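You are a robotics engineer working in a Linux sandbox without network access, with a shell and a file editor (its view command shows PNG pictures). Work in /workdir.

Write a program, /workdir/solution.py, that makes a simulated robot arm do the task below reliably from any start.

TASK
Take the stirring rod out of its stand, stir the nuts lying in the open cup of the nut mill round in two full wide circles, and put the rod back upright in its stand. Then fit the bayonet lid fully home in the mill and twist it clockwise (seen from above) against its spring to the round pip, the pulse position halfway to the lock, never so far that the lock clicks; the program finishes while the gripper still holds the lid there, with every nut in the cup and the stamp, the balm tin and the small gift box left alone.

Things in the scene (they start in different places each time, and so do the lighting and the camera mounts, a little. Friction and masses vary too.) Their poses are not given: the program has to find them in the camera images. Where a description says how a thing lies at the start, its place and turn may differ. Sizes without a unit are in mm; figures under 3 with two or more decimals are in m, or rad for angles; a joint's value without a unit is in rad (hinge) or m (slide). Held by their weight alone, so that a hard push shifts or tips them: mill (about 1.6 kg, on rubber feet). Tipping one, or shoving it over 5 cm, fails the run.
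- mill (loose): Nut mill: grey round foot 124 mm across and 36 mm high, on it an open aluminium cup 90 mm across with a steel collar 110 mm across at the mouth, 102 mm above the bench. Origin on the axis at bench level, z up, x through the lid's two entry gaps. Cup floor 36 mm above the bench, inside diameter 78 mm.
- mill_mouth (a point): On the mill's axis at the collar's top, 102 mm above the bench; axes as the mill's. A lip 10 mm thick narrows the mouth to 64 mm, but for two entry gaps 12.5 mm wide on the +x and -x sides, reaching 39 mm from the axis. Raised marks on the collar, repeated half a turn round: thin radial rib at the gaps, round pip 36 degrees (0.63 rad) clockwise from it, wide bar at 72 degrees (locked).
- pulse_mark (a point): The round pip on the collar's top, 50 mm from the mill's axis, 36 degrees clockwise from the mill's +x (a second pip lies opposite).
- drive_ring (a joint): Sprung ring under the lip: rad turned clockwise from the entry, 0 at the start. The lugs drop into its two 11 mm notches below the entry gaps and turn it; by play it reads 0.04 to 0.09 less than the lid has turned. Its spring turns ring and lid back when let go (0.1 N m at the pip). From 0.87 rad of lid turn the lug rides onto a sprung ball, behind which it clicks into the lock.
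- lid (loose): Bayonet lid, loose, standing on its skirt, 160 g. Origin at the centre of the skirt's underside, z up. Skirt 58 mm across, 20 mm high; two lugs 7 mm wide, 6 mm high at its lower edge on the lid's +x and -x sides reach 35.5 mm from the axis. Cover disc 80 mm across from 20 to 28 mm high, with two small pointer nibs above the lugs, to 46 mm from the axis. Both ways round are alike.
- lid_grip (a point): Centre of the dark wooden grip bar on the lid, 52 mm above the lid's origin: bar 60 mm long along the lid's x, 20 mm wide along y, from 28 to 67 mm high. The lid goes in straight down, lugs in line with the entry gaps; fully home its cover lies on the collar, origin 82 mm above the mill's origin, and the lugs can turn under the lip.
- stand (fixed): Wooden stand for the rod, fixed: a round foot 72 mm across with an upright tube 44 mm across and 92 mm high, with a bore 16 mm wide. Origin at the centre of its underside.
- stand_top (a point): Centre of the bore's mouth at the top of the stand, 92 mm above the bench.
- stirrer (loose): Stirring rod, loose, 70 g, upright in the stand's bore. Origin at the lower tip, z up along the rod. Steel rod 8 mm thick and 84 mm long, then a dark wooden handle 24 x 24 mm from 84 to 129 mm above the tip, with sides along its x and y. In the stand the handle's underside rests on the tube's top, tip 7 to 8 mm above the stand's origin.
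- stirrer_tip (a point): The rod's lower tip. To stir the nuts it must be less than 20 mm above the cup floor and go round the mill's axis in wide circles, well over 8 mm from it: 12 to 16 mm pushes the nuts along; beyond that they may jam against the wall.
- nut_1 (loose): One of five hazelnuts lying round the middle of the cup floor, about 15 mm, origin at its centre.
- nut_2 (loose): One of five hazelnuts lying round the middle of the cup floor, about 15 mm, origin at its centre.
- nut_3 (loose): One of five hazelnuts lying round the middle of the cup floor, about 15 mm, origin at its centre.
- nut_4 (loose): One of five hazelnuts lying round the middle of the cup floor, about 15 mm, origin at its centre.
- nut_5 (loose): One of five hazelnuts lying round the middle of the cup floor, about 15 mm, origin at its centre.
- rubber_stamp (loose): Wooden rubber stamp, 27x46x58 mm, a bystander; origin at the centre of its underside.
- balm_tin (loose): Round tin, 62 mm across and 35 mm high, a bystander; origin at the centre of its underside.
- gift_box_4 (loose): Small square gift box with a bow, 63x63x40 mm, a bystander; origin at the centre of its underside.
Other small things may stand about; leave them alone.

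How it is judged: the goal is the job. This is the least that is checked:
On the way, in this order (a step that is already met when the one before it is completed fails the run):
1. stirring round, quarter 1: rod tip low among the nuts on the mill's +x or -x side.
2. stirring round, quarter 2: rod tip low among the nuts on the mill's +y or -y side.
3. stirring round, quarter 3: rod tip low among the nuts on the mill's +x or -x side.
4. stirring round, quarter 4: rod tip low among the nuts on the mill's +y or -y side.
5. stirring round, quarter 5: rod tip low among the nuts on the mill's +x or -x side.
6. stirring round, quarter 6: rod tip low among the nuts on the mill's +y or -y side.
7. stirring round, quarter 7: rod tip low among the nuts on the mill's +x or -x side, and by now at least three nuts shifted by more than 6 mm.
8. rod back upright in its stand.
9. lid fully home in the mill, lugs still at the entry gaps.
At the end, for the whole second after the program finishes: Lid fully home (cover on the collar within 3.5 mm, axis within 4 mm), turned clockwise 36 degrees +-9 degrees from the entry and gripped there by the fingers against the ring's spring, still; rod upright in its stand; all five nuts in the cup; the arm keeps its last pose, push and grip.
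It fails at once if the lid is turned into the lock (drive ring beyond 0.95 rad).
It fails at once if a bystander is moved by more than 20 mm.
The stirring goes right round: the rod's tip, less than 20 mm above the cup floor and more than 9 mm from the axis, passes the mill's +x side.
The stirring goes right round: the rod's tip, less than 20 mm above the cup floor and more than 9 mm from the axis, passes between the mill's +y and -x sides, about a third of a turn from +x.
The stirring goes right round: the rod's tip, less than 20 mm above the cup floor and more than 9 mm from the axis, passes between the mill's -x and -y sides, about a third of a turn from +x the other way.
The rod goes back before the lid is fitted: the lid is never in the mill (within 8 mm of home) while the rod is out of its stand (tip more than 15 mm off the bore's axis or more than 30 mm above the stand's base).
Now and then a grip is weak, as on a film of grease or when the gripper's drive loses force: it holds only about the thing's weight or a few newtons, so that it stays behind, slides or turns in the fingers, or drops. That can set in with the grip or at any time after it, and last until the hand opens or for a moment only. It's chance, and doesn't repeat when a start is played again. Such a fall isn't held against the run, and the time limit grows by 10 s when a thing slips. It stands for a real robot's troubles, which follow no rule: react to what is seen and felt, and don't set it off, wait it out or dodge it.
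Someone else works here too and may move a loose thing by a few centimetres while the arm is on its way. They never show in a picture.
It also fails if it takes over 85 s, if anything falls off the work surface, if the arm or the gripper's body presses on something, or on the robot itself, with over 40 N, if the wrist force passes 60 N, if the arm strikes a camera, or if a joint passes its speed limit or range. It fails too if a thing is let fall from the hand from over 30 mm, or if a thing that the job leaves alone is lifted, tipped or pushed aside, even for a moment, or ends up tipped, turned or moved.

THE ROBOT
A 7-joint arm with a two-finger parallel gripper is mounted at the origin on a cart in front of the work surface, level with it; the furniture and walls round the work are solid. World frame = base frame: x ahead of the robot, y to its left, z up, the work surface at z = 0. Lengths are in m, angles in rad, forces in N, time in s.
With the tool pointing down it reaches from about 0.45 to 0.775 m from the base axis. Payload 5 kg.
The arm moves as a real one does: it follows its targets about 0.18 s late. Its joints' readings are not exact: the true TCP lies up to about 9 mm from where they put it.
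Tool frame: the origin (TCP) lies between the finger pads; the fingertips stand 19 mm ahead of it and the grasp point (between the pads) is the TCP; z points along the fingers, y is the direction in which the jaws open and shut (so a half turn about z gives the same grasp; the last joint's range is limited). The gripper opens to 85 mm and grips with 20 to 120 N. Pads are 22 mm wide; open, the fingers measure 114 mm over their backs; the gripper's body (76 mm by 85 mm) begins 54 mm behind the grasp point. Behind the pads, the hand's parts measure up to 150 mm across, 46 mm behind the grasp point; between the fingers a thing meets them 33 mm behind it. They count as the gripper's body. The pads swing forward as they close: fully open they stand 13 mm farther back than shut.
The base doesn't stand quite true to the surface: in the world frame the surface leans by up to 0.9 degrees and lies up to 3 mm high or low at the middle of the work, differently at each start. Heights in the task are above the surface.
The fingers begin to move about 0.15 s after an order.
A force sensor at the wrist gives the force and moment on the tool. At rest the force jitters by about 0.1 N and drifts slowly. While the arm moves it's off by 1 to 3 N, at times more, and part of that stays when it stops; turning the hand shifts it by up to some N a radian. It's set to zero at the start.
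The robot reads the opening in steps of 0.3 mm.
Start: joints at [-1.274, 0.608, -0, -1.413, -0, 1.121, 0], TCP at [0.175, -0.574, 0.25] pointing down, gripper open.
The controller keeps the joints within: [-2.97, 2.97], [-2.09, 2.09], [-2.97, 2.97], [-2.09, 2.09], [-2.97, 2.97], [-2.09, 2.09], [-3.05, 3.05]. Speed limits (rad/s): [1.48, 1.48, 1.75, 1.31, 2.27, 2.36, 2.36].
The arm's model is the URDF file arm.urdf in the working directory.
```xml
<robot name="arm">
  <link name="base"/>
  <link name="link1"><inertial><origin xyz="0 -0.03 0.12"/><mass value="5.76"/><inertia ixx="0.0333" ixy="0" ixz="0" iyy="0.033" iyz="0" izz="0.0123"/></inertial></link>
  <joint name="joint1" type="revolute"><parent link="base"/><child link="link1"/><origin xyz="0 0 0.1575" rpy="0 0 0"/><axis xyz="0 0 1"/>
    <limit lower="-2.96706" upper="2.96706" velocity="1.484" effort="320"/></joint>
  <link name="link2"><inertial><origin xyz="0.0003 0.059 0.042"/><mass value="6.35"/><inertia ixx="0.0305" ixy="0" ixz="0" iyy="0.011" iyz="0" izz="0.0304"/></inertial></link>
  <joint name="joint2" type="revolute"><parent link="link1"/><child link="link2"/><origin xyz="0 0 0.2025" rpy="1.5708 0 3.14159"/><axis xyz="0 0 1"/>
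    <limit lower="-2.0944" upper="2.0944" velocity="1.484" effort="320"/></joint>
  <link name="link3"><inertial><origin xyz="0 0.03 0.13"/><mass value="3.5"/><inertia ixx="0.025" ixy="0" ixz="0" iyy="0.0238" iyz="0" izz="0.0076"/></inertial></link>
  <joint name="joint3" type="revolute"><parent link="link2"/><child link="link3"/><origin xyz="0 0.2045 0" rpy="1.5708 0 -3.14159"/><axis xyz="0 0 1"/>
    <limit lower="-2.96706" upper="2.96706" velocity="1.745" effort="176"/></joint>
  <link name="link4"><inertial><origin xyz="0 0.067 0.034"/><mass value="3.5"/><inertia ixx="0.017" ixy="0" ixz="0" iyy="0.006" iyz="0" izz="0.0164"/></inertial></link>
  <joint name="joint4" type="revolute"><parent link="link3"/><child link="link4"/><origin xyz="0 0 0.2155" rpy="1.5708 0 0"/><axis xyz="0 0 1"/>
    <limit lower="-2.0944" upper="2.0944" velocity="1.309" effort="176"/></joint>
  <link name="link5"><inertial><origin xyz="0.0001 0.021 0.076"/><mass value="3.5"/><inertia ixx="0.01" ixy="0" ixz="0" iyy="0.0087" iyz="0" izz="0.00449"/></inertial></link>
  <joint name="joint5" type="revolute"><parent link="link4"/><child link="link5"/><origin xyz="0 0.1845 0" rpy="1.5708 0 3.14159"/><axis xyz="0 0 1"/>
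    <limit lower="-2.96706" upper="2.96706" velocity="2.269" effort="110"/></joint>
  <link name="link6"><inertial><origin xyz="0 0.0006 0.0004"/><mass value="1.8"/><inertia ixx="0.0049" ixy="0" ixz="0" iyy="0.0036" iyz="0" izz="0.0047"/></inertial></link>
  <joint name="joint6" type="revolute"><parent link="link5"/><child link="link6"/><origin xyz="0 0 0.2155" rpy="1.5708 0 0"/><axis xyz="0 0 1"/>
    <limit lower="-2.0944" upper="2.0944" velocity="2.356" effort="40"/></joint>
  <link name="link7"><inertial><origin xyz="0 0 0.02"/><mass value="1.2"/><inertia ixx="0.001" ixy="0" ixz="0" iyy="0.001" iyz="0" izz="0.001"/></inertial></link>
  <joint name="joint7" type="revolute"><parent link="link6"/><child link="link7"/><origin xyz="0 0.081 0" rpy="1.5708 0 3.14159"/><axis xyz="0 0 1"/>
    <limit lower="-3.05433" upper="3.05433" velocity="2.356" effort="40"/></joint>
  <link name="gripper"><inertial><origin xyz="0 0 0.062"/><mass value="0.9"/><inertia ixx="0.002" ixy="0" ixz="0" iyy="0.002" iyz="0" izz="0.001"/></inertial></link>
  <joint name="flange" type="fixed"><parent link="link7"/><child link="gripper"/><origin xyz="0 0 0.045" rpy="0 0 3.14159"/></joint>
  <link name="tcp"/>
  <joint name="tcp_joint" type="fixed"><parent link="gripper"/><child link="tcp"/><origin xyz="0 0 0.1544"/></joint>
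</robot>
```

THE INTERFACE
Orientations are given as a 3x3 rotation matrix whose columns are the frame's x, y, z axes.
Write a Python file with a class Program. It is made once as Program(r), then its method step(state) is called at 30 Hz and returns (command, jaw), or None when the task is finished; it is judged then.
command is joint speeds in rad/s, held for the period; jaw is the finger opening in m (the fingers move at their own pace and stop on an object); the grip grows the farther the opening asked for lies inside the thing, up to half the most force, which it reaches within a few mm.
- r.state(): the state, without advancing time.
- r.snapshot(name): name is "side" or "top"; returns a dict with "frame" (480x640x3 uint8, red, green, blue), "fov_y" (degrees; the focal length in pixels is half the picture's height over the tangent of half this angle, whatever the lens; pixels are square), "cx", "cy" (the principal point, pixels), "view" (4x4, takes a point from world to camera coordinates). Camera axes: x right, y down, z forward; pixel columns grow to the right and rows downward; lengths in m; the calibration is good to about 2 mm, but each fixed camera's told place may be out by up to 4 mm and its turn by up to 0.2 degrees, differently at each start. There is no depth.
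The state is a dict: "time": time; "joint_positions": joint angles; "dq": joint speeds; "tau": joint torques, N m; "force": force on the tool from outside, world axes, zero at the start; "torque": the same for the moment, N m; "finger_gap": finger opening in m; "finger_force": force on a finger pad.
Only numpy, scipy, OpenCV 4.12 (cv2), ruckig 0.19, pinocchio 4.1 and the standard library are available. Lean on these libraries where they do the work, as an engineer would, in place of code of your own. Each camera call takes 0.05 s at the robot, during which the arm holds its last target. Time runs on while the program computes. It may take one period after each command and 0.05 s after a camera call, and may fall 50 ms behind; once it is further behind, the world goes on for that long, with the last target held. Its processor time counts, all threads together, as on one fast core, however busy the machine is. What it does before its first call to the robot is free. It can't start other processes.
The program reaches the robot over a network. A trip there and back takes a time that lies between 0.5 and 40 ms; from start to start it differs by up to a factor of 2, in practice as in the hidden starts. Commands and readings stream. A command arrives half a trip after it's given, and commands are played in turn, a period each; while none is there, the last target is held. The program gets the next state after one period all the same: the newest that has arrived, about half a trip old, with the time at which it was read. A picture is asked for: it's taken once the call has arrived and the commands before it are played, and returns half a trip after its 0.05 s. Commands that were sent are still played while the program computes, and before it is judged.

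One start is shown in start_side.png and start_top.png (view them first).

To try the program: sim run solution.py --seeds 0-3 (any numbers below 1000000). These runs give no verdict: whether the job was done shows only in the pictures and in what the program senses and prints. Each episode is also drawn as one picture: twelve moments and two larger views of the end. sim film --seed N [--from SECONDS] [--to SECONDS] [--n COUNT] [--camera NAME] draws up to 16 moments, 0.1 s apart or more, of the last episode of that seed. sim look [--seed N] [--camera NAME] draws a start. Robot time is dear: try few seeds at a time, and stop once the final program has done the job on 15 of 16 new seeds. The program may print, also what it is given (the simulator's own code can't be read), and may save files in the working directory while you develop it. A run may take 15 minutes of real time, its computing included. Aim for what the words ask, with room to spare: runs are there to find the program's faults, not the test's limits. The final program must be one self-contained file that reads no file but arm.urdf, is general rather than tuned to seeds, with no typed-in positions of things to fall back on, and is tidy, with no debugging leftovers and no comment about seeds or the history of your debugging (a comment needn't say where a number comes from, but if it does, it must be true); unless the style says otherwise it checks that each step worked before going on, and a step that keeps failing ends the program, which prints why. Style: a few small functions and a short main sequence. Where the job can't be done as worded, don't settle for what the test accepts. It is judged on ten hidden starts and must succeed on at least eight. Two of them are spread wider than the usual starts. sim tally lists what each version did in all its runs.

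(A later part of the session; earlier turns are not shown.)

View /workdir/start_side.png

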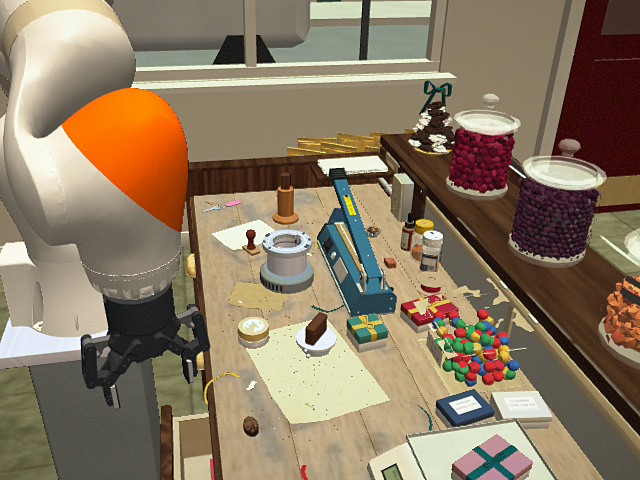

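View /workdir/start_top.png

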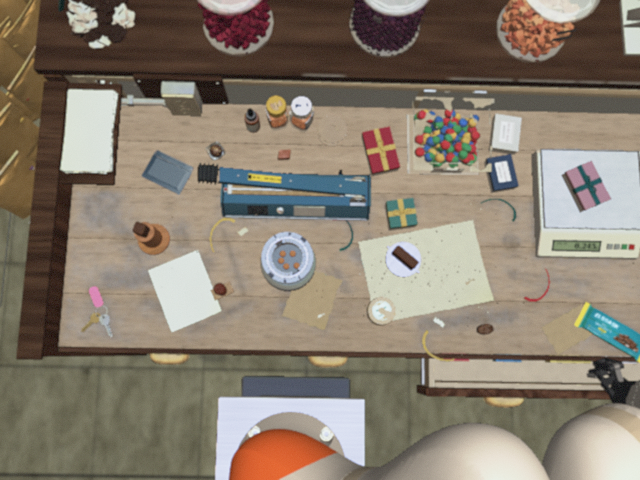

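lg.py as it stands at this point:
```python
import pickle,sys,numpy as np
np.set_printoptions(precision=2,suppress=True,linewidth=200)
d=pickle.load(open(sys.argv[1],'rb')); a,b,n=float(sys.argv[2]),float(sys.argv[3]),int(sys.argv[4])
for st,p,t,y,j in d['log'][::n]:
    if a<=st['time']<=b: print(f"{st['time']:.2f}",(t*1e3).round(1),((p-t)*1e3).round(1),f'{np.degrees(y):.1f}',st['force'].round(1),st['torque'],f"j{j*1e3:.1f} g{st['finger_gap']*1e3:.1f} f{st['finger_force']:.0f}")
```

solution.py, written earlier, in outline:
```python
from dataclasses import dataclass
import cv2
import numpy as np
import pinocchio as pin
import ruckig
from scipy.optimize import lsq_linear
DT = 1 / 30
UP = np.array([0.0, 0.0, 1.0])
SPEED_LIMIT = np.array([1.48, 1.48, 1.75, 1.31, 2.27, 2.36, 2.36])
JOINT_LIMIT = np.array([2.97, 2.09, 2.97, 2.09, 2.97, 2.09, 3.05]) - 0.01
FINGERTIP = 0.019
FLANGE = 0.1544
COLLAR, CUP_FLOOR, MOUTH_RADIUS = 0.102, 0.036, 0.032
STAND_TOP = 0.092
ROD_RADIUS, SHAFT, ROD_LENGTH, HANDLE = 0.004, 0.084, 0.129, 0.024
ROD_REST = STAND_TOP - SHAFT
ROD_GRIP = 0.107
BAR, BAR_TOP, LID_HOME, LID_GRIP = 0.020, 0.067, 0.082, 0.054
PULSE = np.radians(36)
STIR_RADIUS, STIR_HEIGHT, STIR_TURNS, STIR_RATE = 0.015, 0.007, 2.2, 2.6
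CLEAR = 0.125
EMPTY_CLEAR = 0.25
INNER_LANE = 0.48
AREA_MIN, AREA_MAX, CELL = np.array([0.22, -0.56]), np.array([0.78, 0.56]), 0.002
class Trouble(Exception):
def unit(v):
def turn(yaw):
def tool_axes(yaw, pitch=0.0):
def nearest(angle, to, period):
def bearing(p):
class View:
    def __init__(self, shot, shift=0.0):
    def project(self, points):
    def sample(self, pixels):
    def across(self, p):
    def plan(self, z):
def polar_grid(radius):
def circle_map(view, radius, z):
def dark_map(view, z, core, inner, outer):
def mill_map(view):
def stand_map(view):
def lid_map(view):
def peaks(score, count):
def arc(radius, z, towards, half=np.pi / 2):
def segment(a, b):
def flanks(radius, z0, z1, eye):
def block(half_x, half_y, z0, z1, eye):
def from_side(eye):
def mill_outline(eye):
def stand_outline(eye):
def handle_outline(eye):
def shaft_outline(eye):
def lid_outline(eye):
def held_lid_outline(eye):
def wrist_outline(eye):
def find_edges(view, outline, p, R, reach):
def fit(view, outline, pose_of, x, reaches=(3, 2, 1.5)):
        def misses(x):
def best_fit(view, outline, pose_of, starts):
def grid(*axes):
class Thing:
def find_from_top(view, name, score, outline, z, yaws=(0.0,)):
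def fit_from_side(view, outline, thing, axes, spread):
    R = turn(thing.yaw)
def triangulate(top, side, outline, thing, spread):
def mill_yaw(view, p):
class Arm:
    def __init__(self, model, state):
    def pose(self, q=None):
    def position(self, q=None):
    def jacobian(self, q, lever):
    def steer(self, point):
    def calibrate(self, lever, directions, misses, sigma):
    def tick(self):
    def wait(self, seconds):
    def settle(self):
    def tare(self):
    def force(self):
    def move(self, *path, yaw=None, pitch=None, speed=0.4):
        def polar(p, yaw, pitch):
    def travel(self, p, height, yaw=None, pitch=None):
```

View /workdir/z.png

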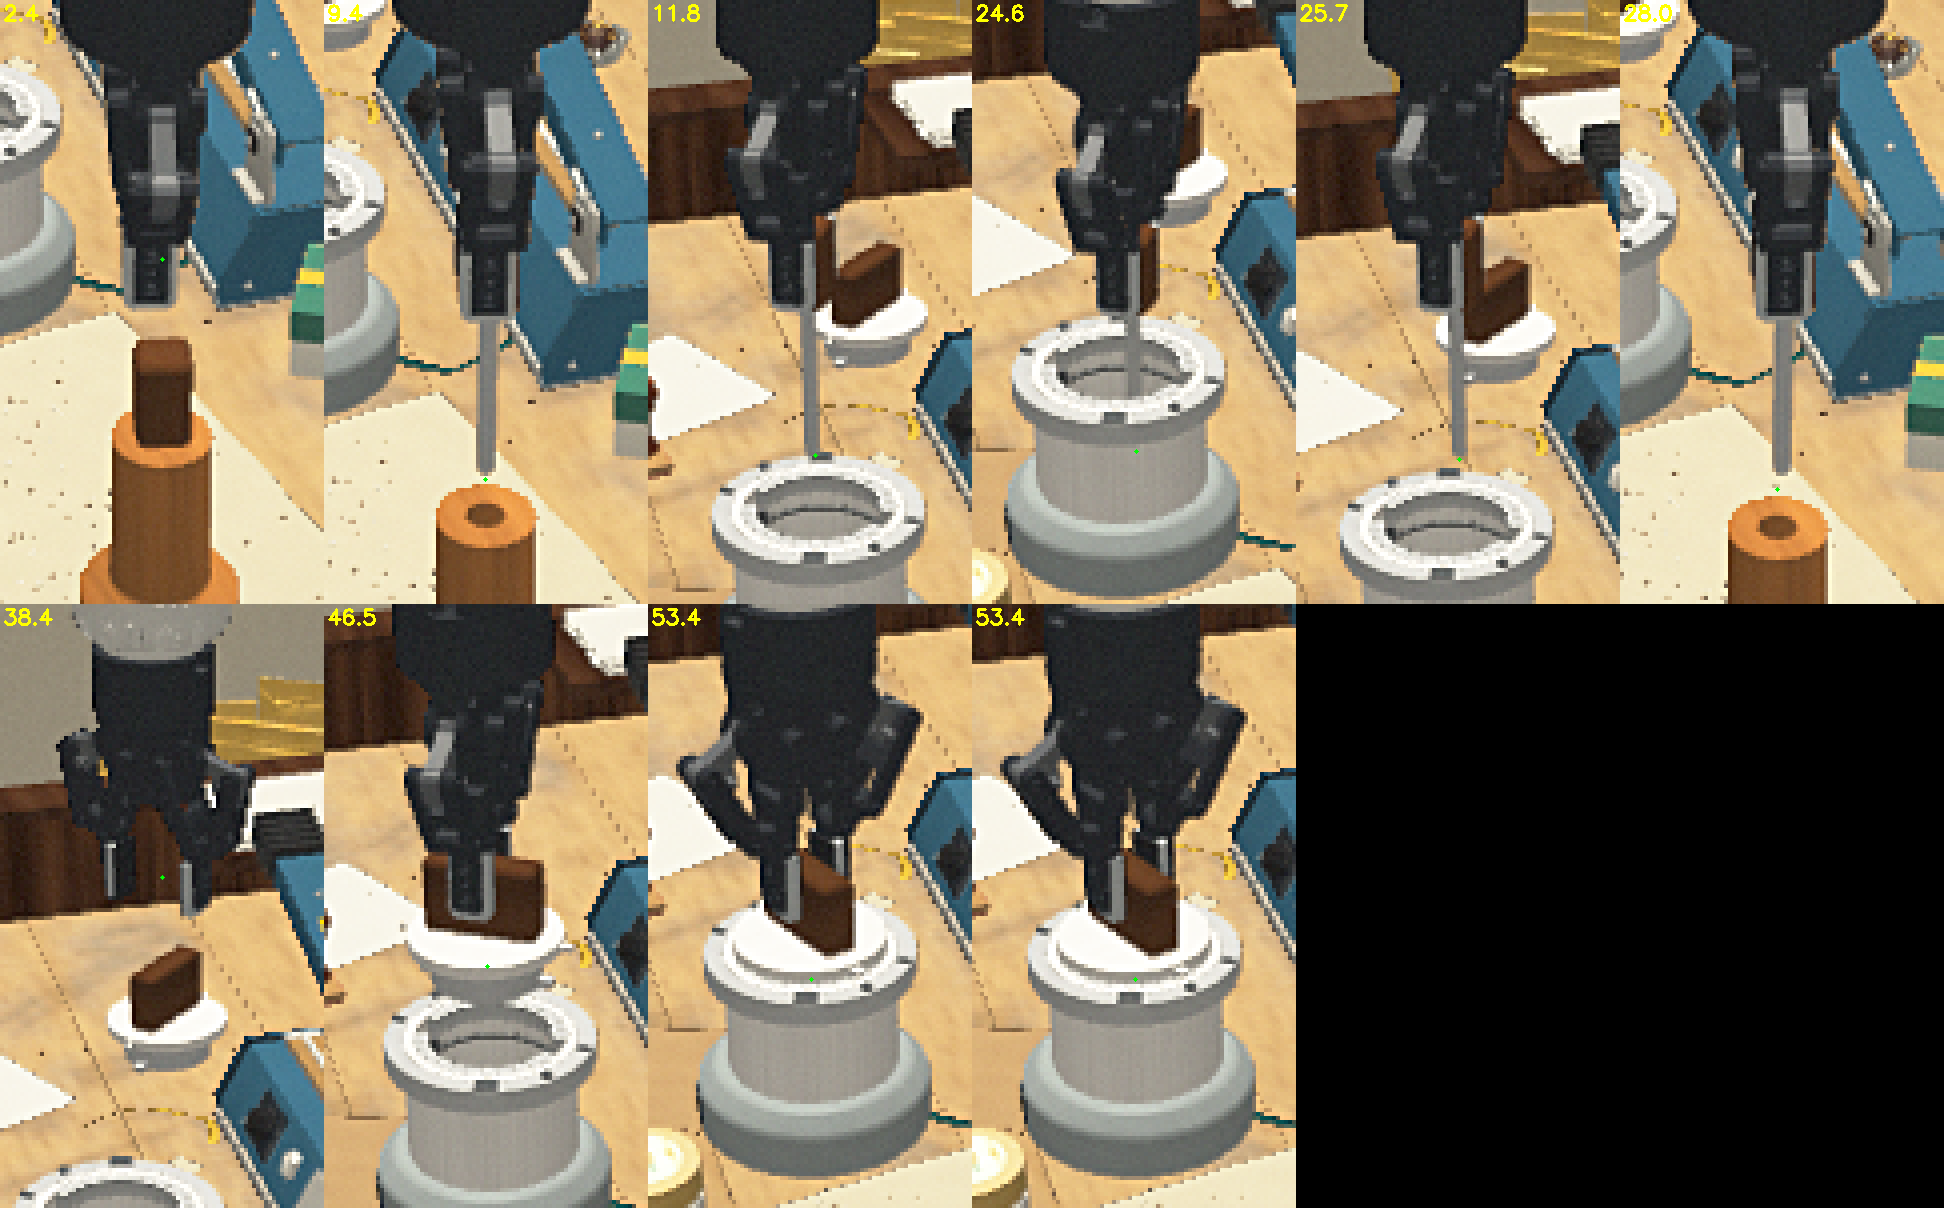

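```bash
cd /workdir; python lg.py runs/r316.8832.pk 45.8 46.5 1; cat > ov.py <<'E'
import pickle,sys
from solution import *
def tile(v,outs,c,h=24,k=9):
    c=np.round(v.project(c)); im=cv2.resize(cv2.getRectSubPix(v.image,(2*h+1,2*h+1),tuple(c)),None,fx=k,fy=k,interpolation=cv2.INTER_NEAREST).astype(np.uint8)[...,::-1].copy()
    for o,p,R in outs:
        for u in v.project(np.vstack([a for a,b in o((v.eye-p)@R)])@R.T+p): cv2.circle(im,tuple(np.round((u-c+h+.5)*k-.5).astype(int)),1,(0,255,0),-1)
    return im
if __name__=='__main__':
  d=pickle.load(open(sys.argv[1],'rb')); A=[];B=[];C=[]
  for i in (2,3,4,7):
    s=d['shots'][i]; v=View(s['shot']); p,R=s['pose']; axes=v.across(p); U=R@tool_axes(0).T
    x,q=best_fit(v,wrist_outline,lambda x:(p+x@axes,U),grid([-.008,0,.008],[-.008,0,.008])); print(x*1e3,q); p=p+x@axes
    A.append(tile(v,[(wrist_outline,p,U)],p+.14*UP,26,8))
    tip=p+R@[0,0,.107 if i>2 else .019]
    B.append(tile(v,[(shaft_outline,tip,U),(stand_outline,d['things']['stand']['p'],np.eye(3))],tip-.01*UP,26,8))
  v=View(d['shots'][3]['shot']); sp=d['things']['stand']['p']; mp=d['things']['mill']['p']; v0=View(d['shots'][1]['shot']);I=np.eye(3)
  C=[tile(v,[(stand_outline,sp,I)],sp+.02*UP,26,8),tile(v0,[(mill_outline,mp,I)],mp+.1*UP,26,8),tile(v0,[(mill_outline,mp,I)],mp+[.03,-.03,.01],26,8),tile(v0,[(lid_outline,d['things']['lid']['p'],turn(d['things']['lid']['yaw']))],d['things']['lid']['p']+.03*UP,26,8)]
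  cv2.imwrite('z.png',np.vstack([np.hstack(x) for x in (A,B,C)]))
E
python ov.py runs/r316.8832.pk
```

View /workdir/z.png

```text
45.81 [453.1  -6.7 143.3] [-12.4 -60.6   0. ] -36.6 [-0.2 -1.2 -1.4] [-0.03 -0.03  0.  ] j6.5 g19.2 f59
45.84 [451.6 -17.9 143.3] [-13.1 -55.6   0.1] -36.2 [ 0.7 -1.7 -1.9] [-0.05 -0.02  0.01] j6.5 g19.2 f59
45.88 [449.8 -28.4 143.3] [-13.5 -50.3   0.1] -35.7 [-0.8 -2.8 -1.9] [-0.08 -0.03  0.01] j6.5 g19.2 f59
45.91 [447.9 -38.3 143.3] [-13.6 -44.7   0.1] -35.1 [ 0.1 -2.6 -2.5] [-0.09 -0.01 -0.  ] j6.5 g19.2 f59
45.94 [445.8 -47.3 143.3] [-13.3 -39.    0.1] -34.5 [ 0.1 -1.7 -3.7] [-0.07 -0.02  0.  ] j6.5 g19.2 f59
45.98 [443.6 -55.4 143.3] [-12.9 -33.1   0. ] -34.0 [ 0.1 -2.4 -2.9] [-0.12  0.01 -0.01] j6.5 g19.2 f59
46.01 [441.4 -62.6 143.3] [-12.1 -27.2   0.1] -33.7 [ 0.1 -2.1 -2.5] [-0.09  0.01 -0.01] j6.5 g19.5 f31
46.04 [439.3 -68.8 143.3] [-11.  -21.7   0.1] -33.5 [ 0.5 -2.4 -2.3] [-0.12  0.02  0.  ] j6.5 g19.8 f19
46.08 [437.2 -74.1 143.3] [ -9.3 -16.6   0. ] -33.5 [-0.8 -2.2 -1.5] [-0.1   0.03 -0.01] j6.5 g19.8 f16
46.11 [435.2 -78.4 143.3] [ -7.4 -12.3   0.1] -33.5 [-1.5 -2.4 -2.9] [-0.11  0.06  0.02] j6.5 g18.9 f64
46.14 [433.5 -81.8 143.3] [-5.6 -8.9  0.1] -33.5 [-0.6 -1.  -1.9] [-0.11  0.05 -0.  ] j6.5 g18.9 f64
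46.17 [432.  -84.4 143.3] [-4.1 -6.3  0.1] -33.5 [-1.  -1.6 -1.8] [-0.08  0.07  0.02] j6.5 g18.9 f64
46.21 [430.8 -86.3 143.3] [-2.9 -4.5  0.1] -33.5 [-0.7 -1.2 -1.8] [-0.06  0.06  0.  ] j6.5 g18.9 f64
46.24 [430.  -87.6 143.3] [-2.1 -3.1  0. ] -33.5 [-0.7 -1.1 -1.6] [-0.04  0.04 -0.  ] j6.5 g18.9 f64
46.27 [429.3 -88.6 143.3] [-1.4 -2.1  0. ] -33.5 [-0.3 -0.7 -2.2] [-0.02  0.04 -0.  ] j6.5 g18.9 f64
46.31 [428.8 -89.2 143.3] [-0.9 -1.5  0.1] -33.5 [-0.5 -0.5 -2.7] [-0.02  0.03  0.01] j6.5 g18.9 f64
46.34 [428.5 -89.7 143.3] [-0.7 -1.   0. ] -33.5 [-0.9 -0.  -2.8] [-0.    0.03  0.01] j6.5 g18.9 f64
46.38 [428.3 -90.  143.3] [-0.4 -0.7  0. ] -33.5 [-0.5  0.1 -2.2] [0.01 0.02 0.02] j6.5 g18.9 f64
46.41 [428.1 -90.2 143.3] [-0.2 -0.5  0.1] -33.5 [-0.4  0.3 -2.4] [0.01 0.02 0.01] j6.5 g18.9 f64
46.44 [428.1 -90.4 143.3] [-0.2 -0.3  0. ] -33.5 [-0.4  0.3 -2.3] [0.02 0.02 0.01] j6.5 g18.9 f64
46.48 [427.9 -90.5 143.3] [-0.1 -0.3  0.1] -33.5 [-0.6  0.1 -2.4] [ 0.02  0.02 -0.01] j6.5 g18.9 f64
[-3.437698  -3.4033175] 0.6836252795864955
[0.66615527 3.07123044] 0.773352743886545
[-0.33815072  1.3608048 ] 0.8392862232492801
[0.89461463 2.08067342] 0.7716474430769118
```

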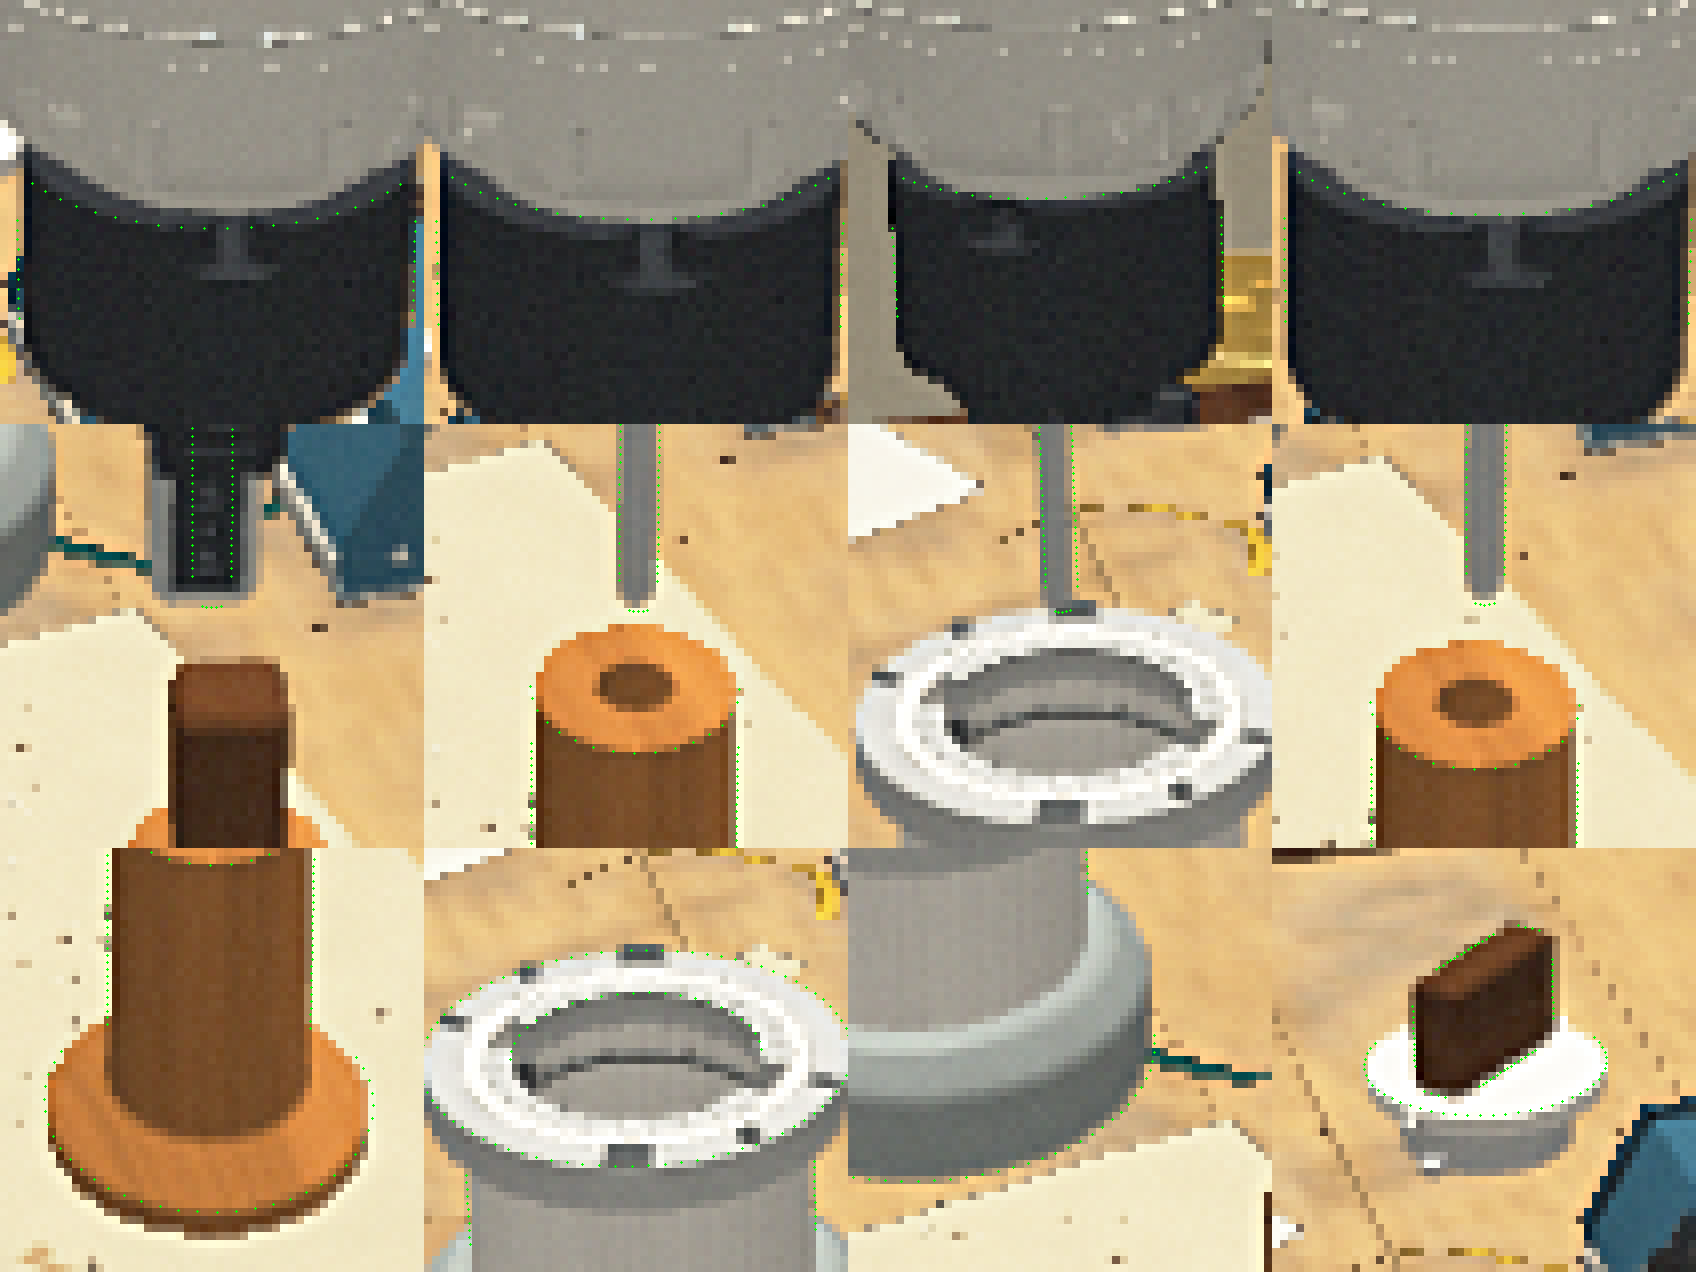

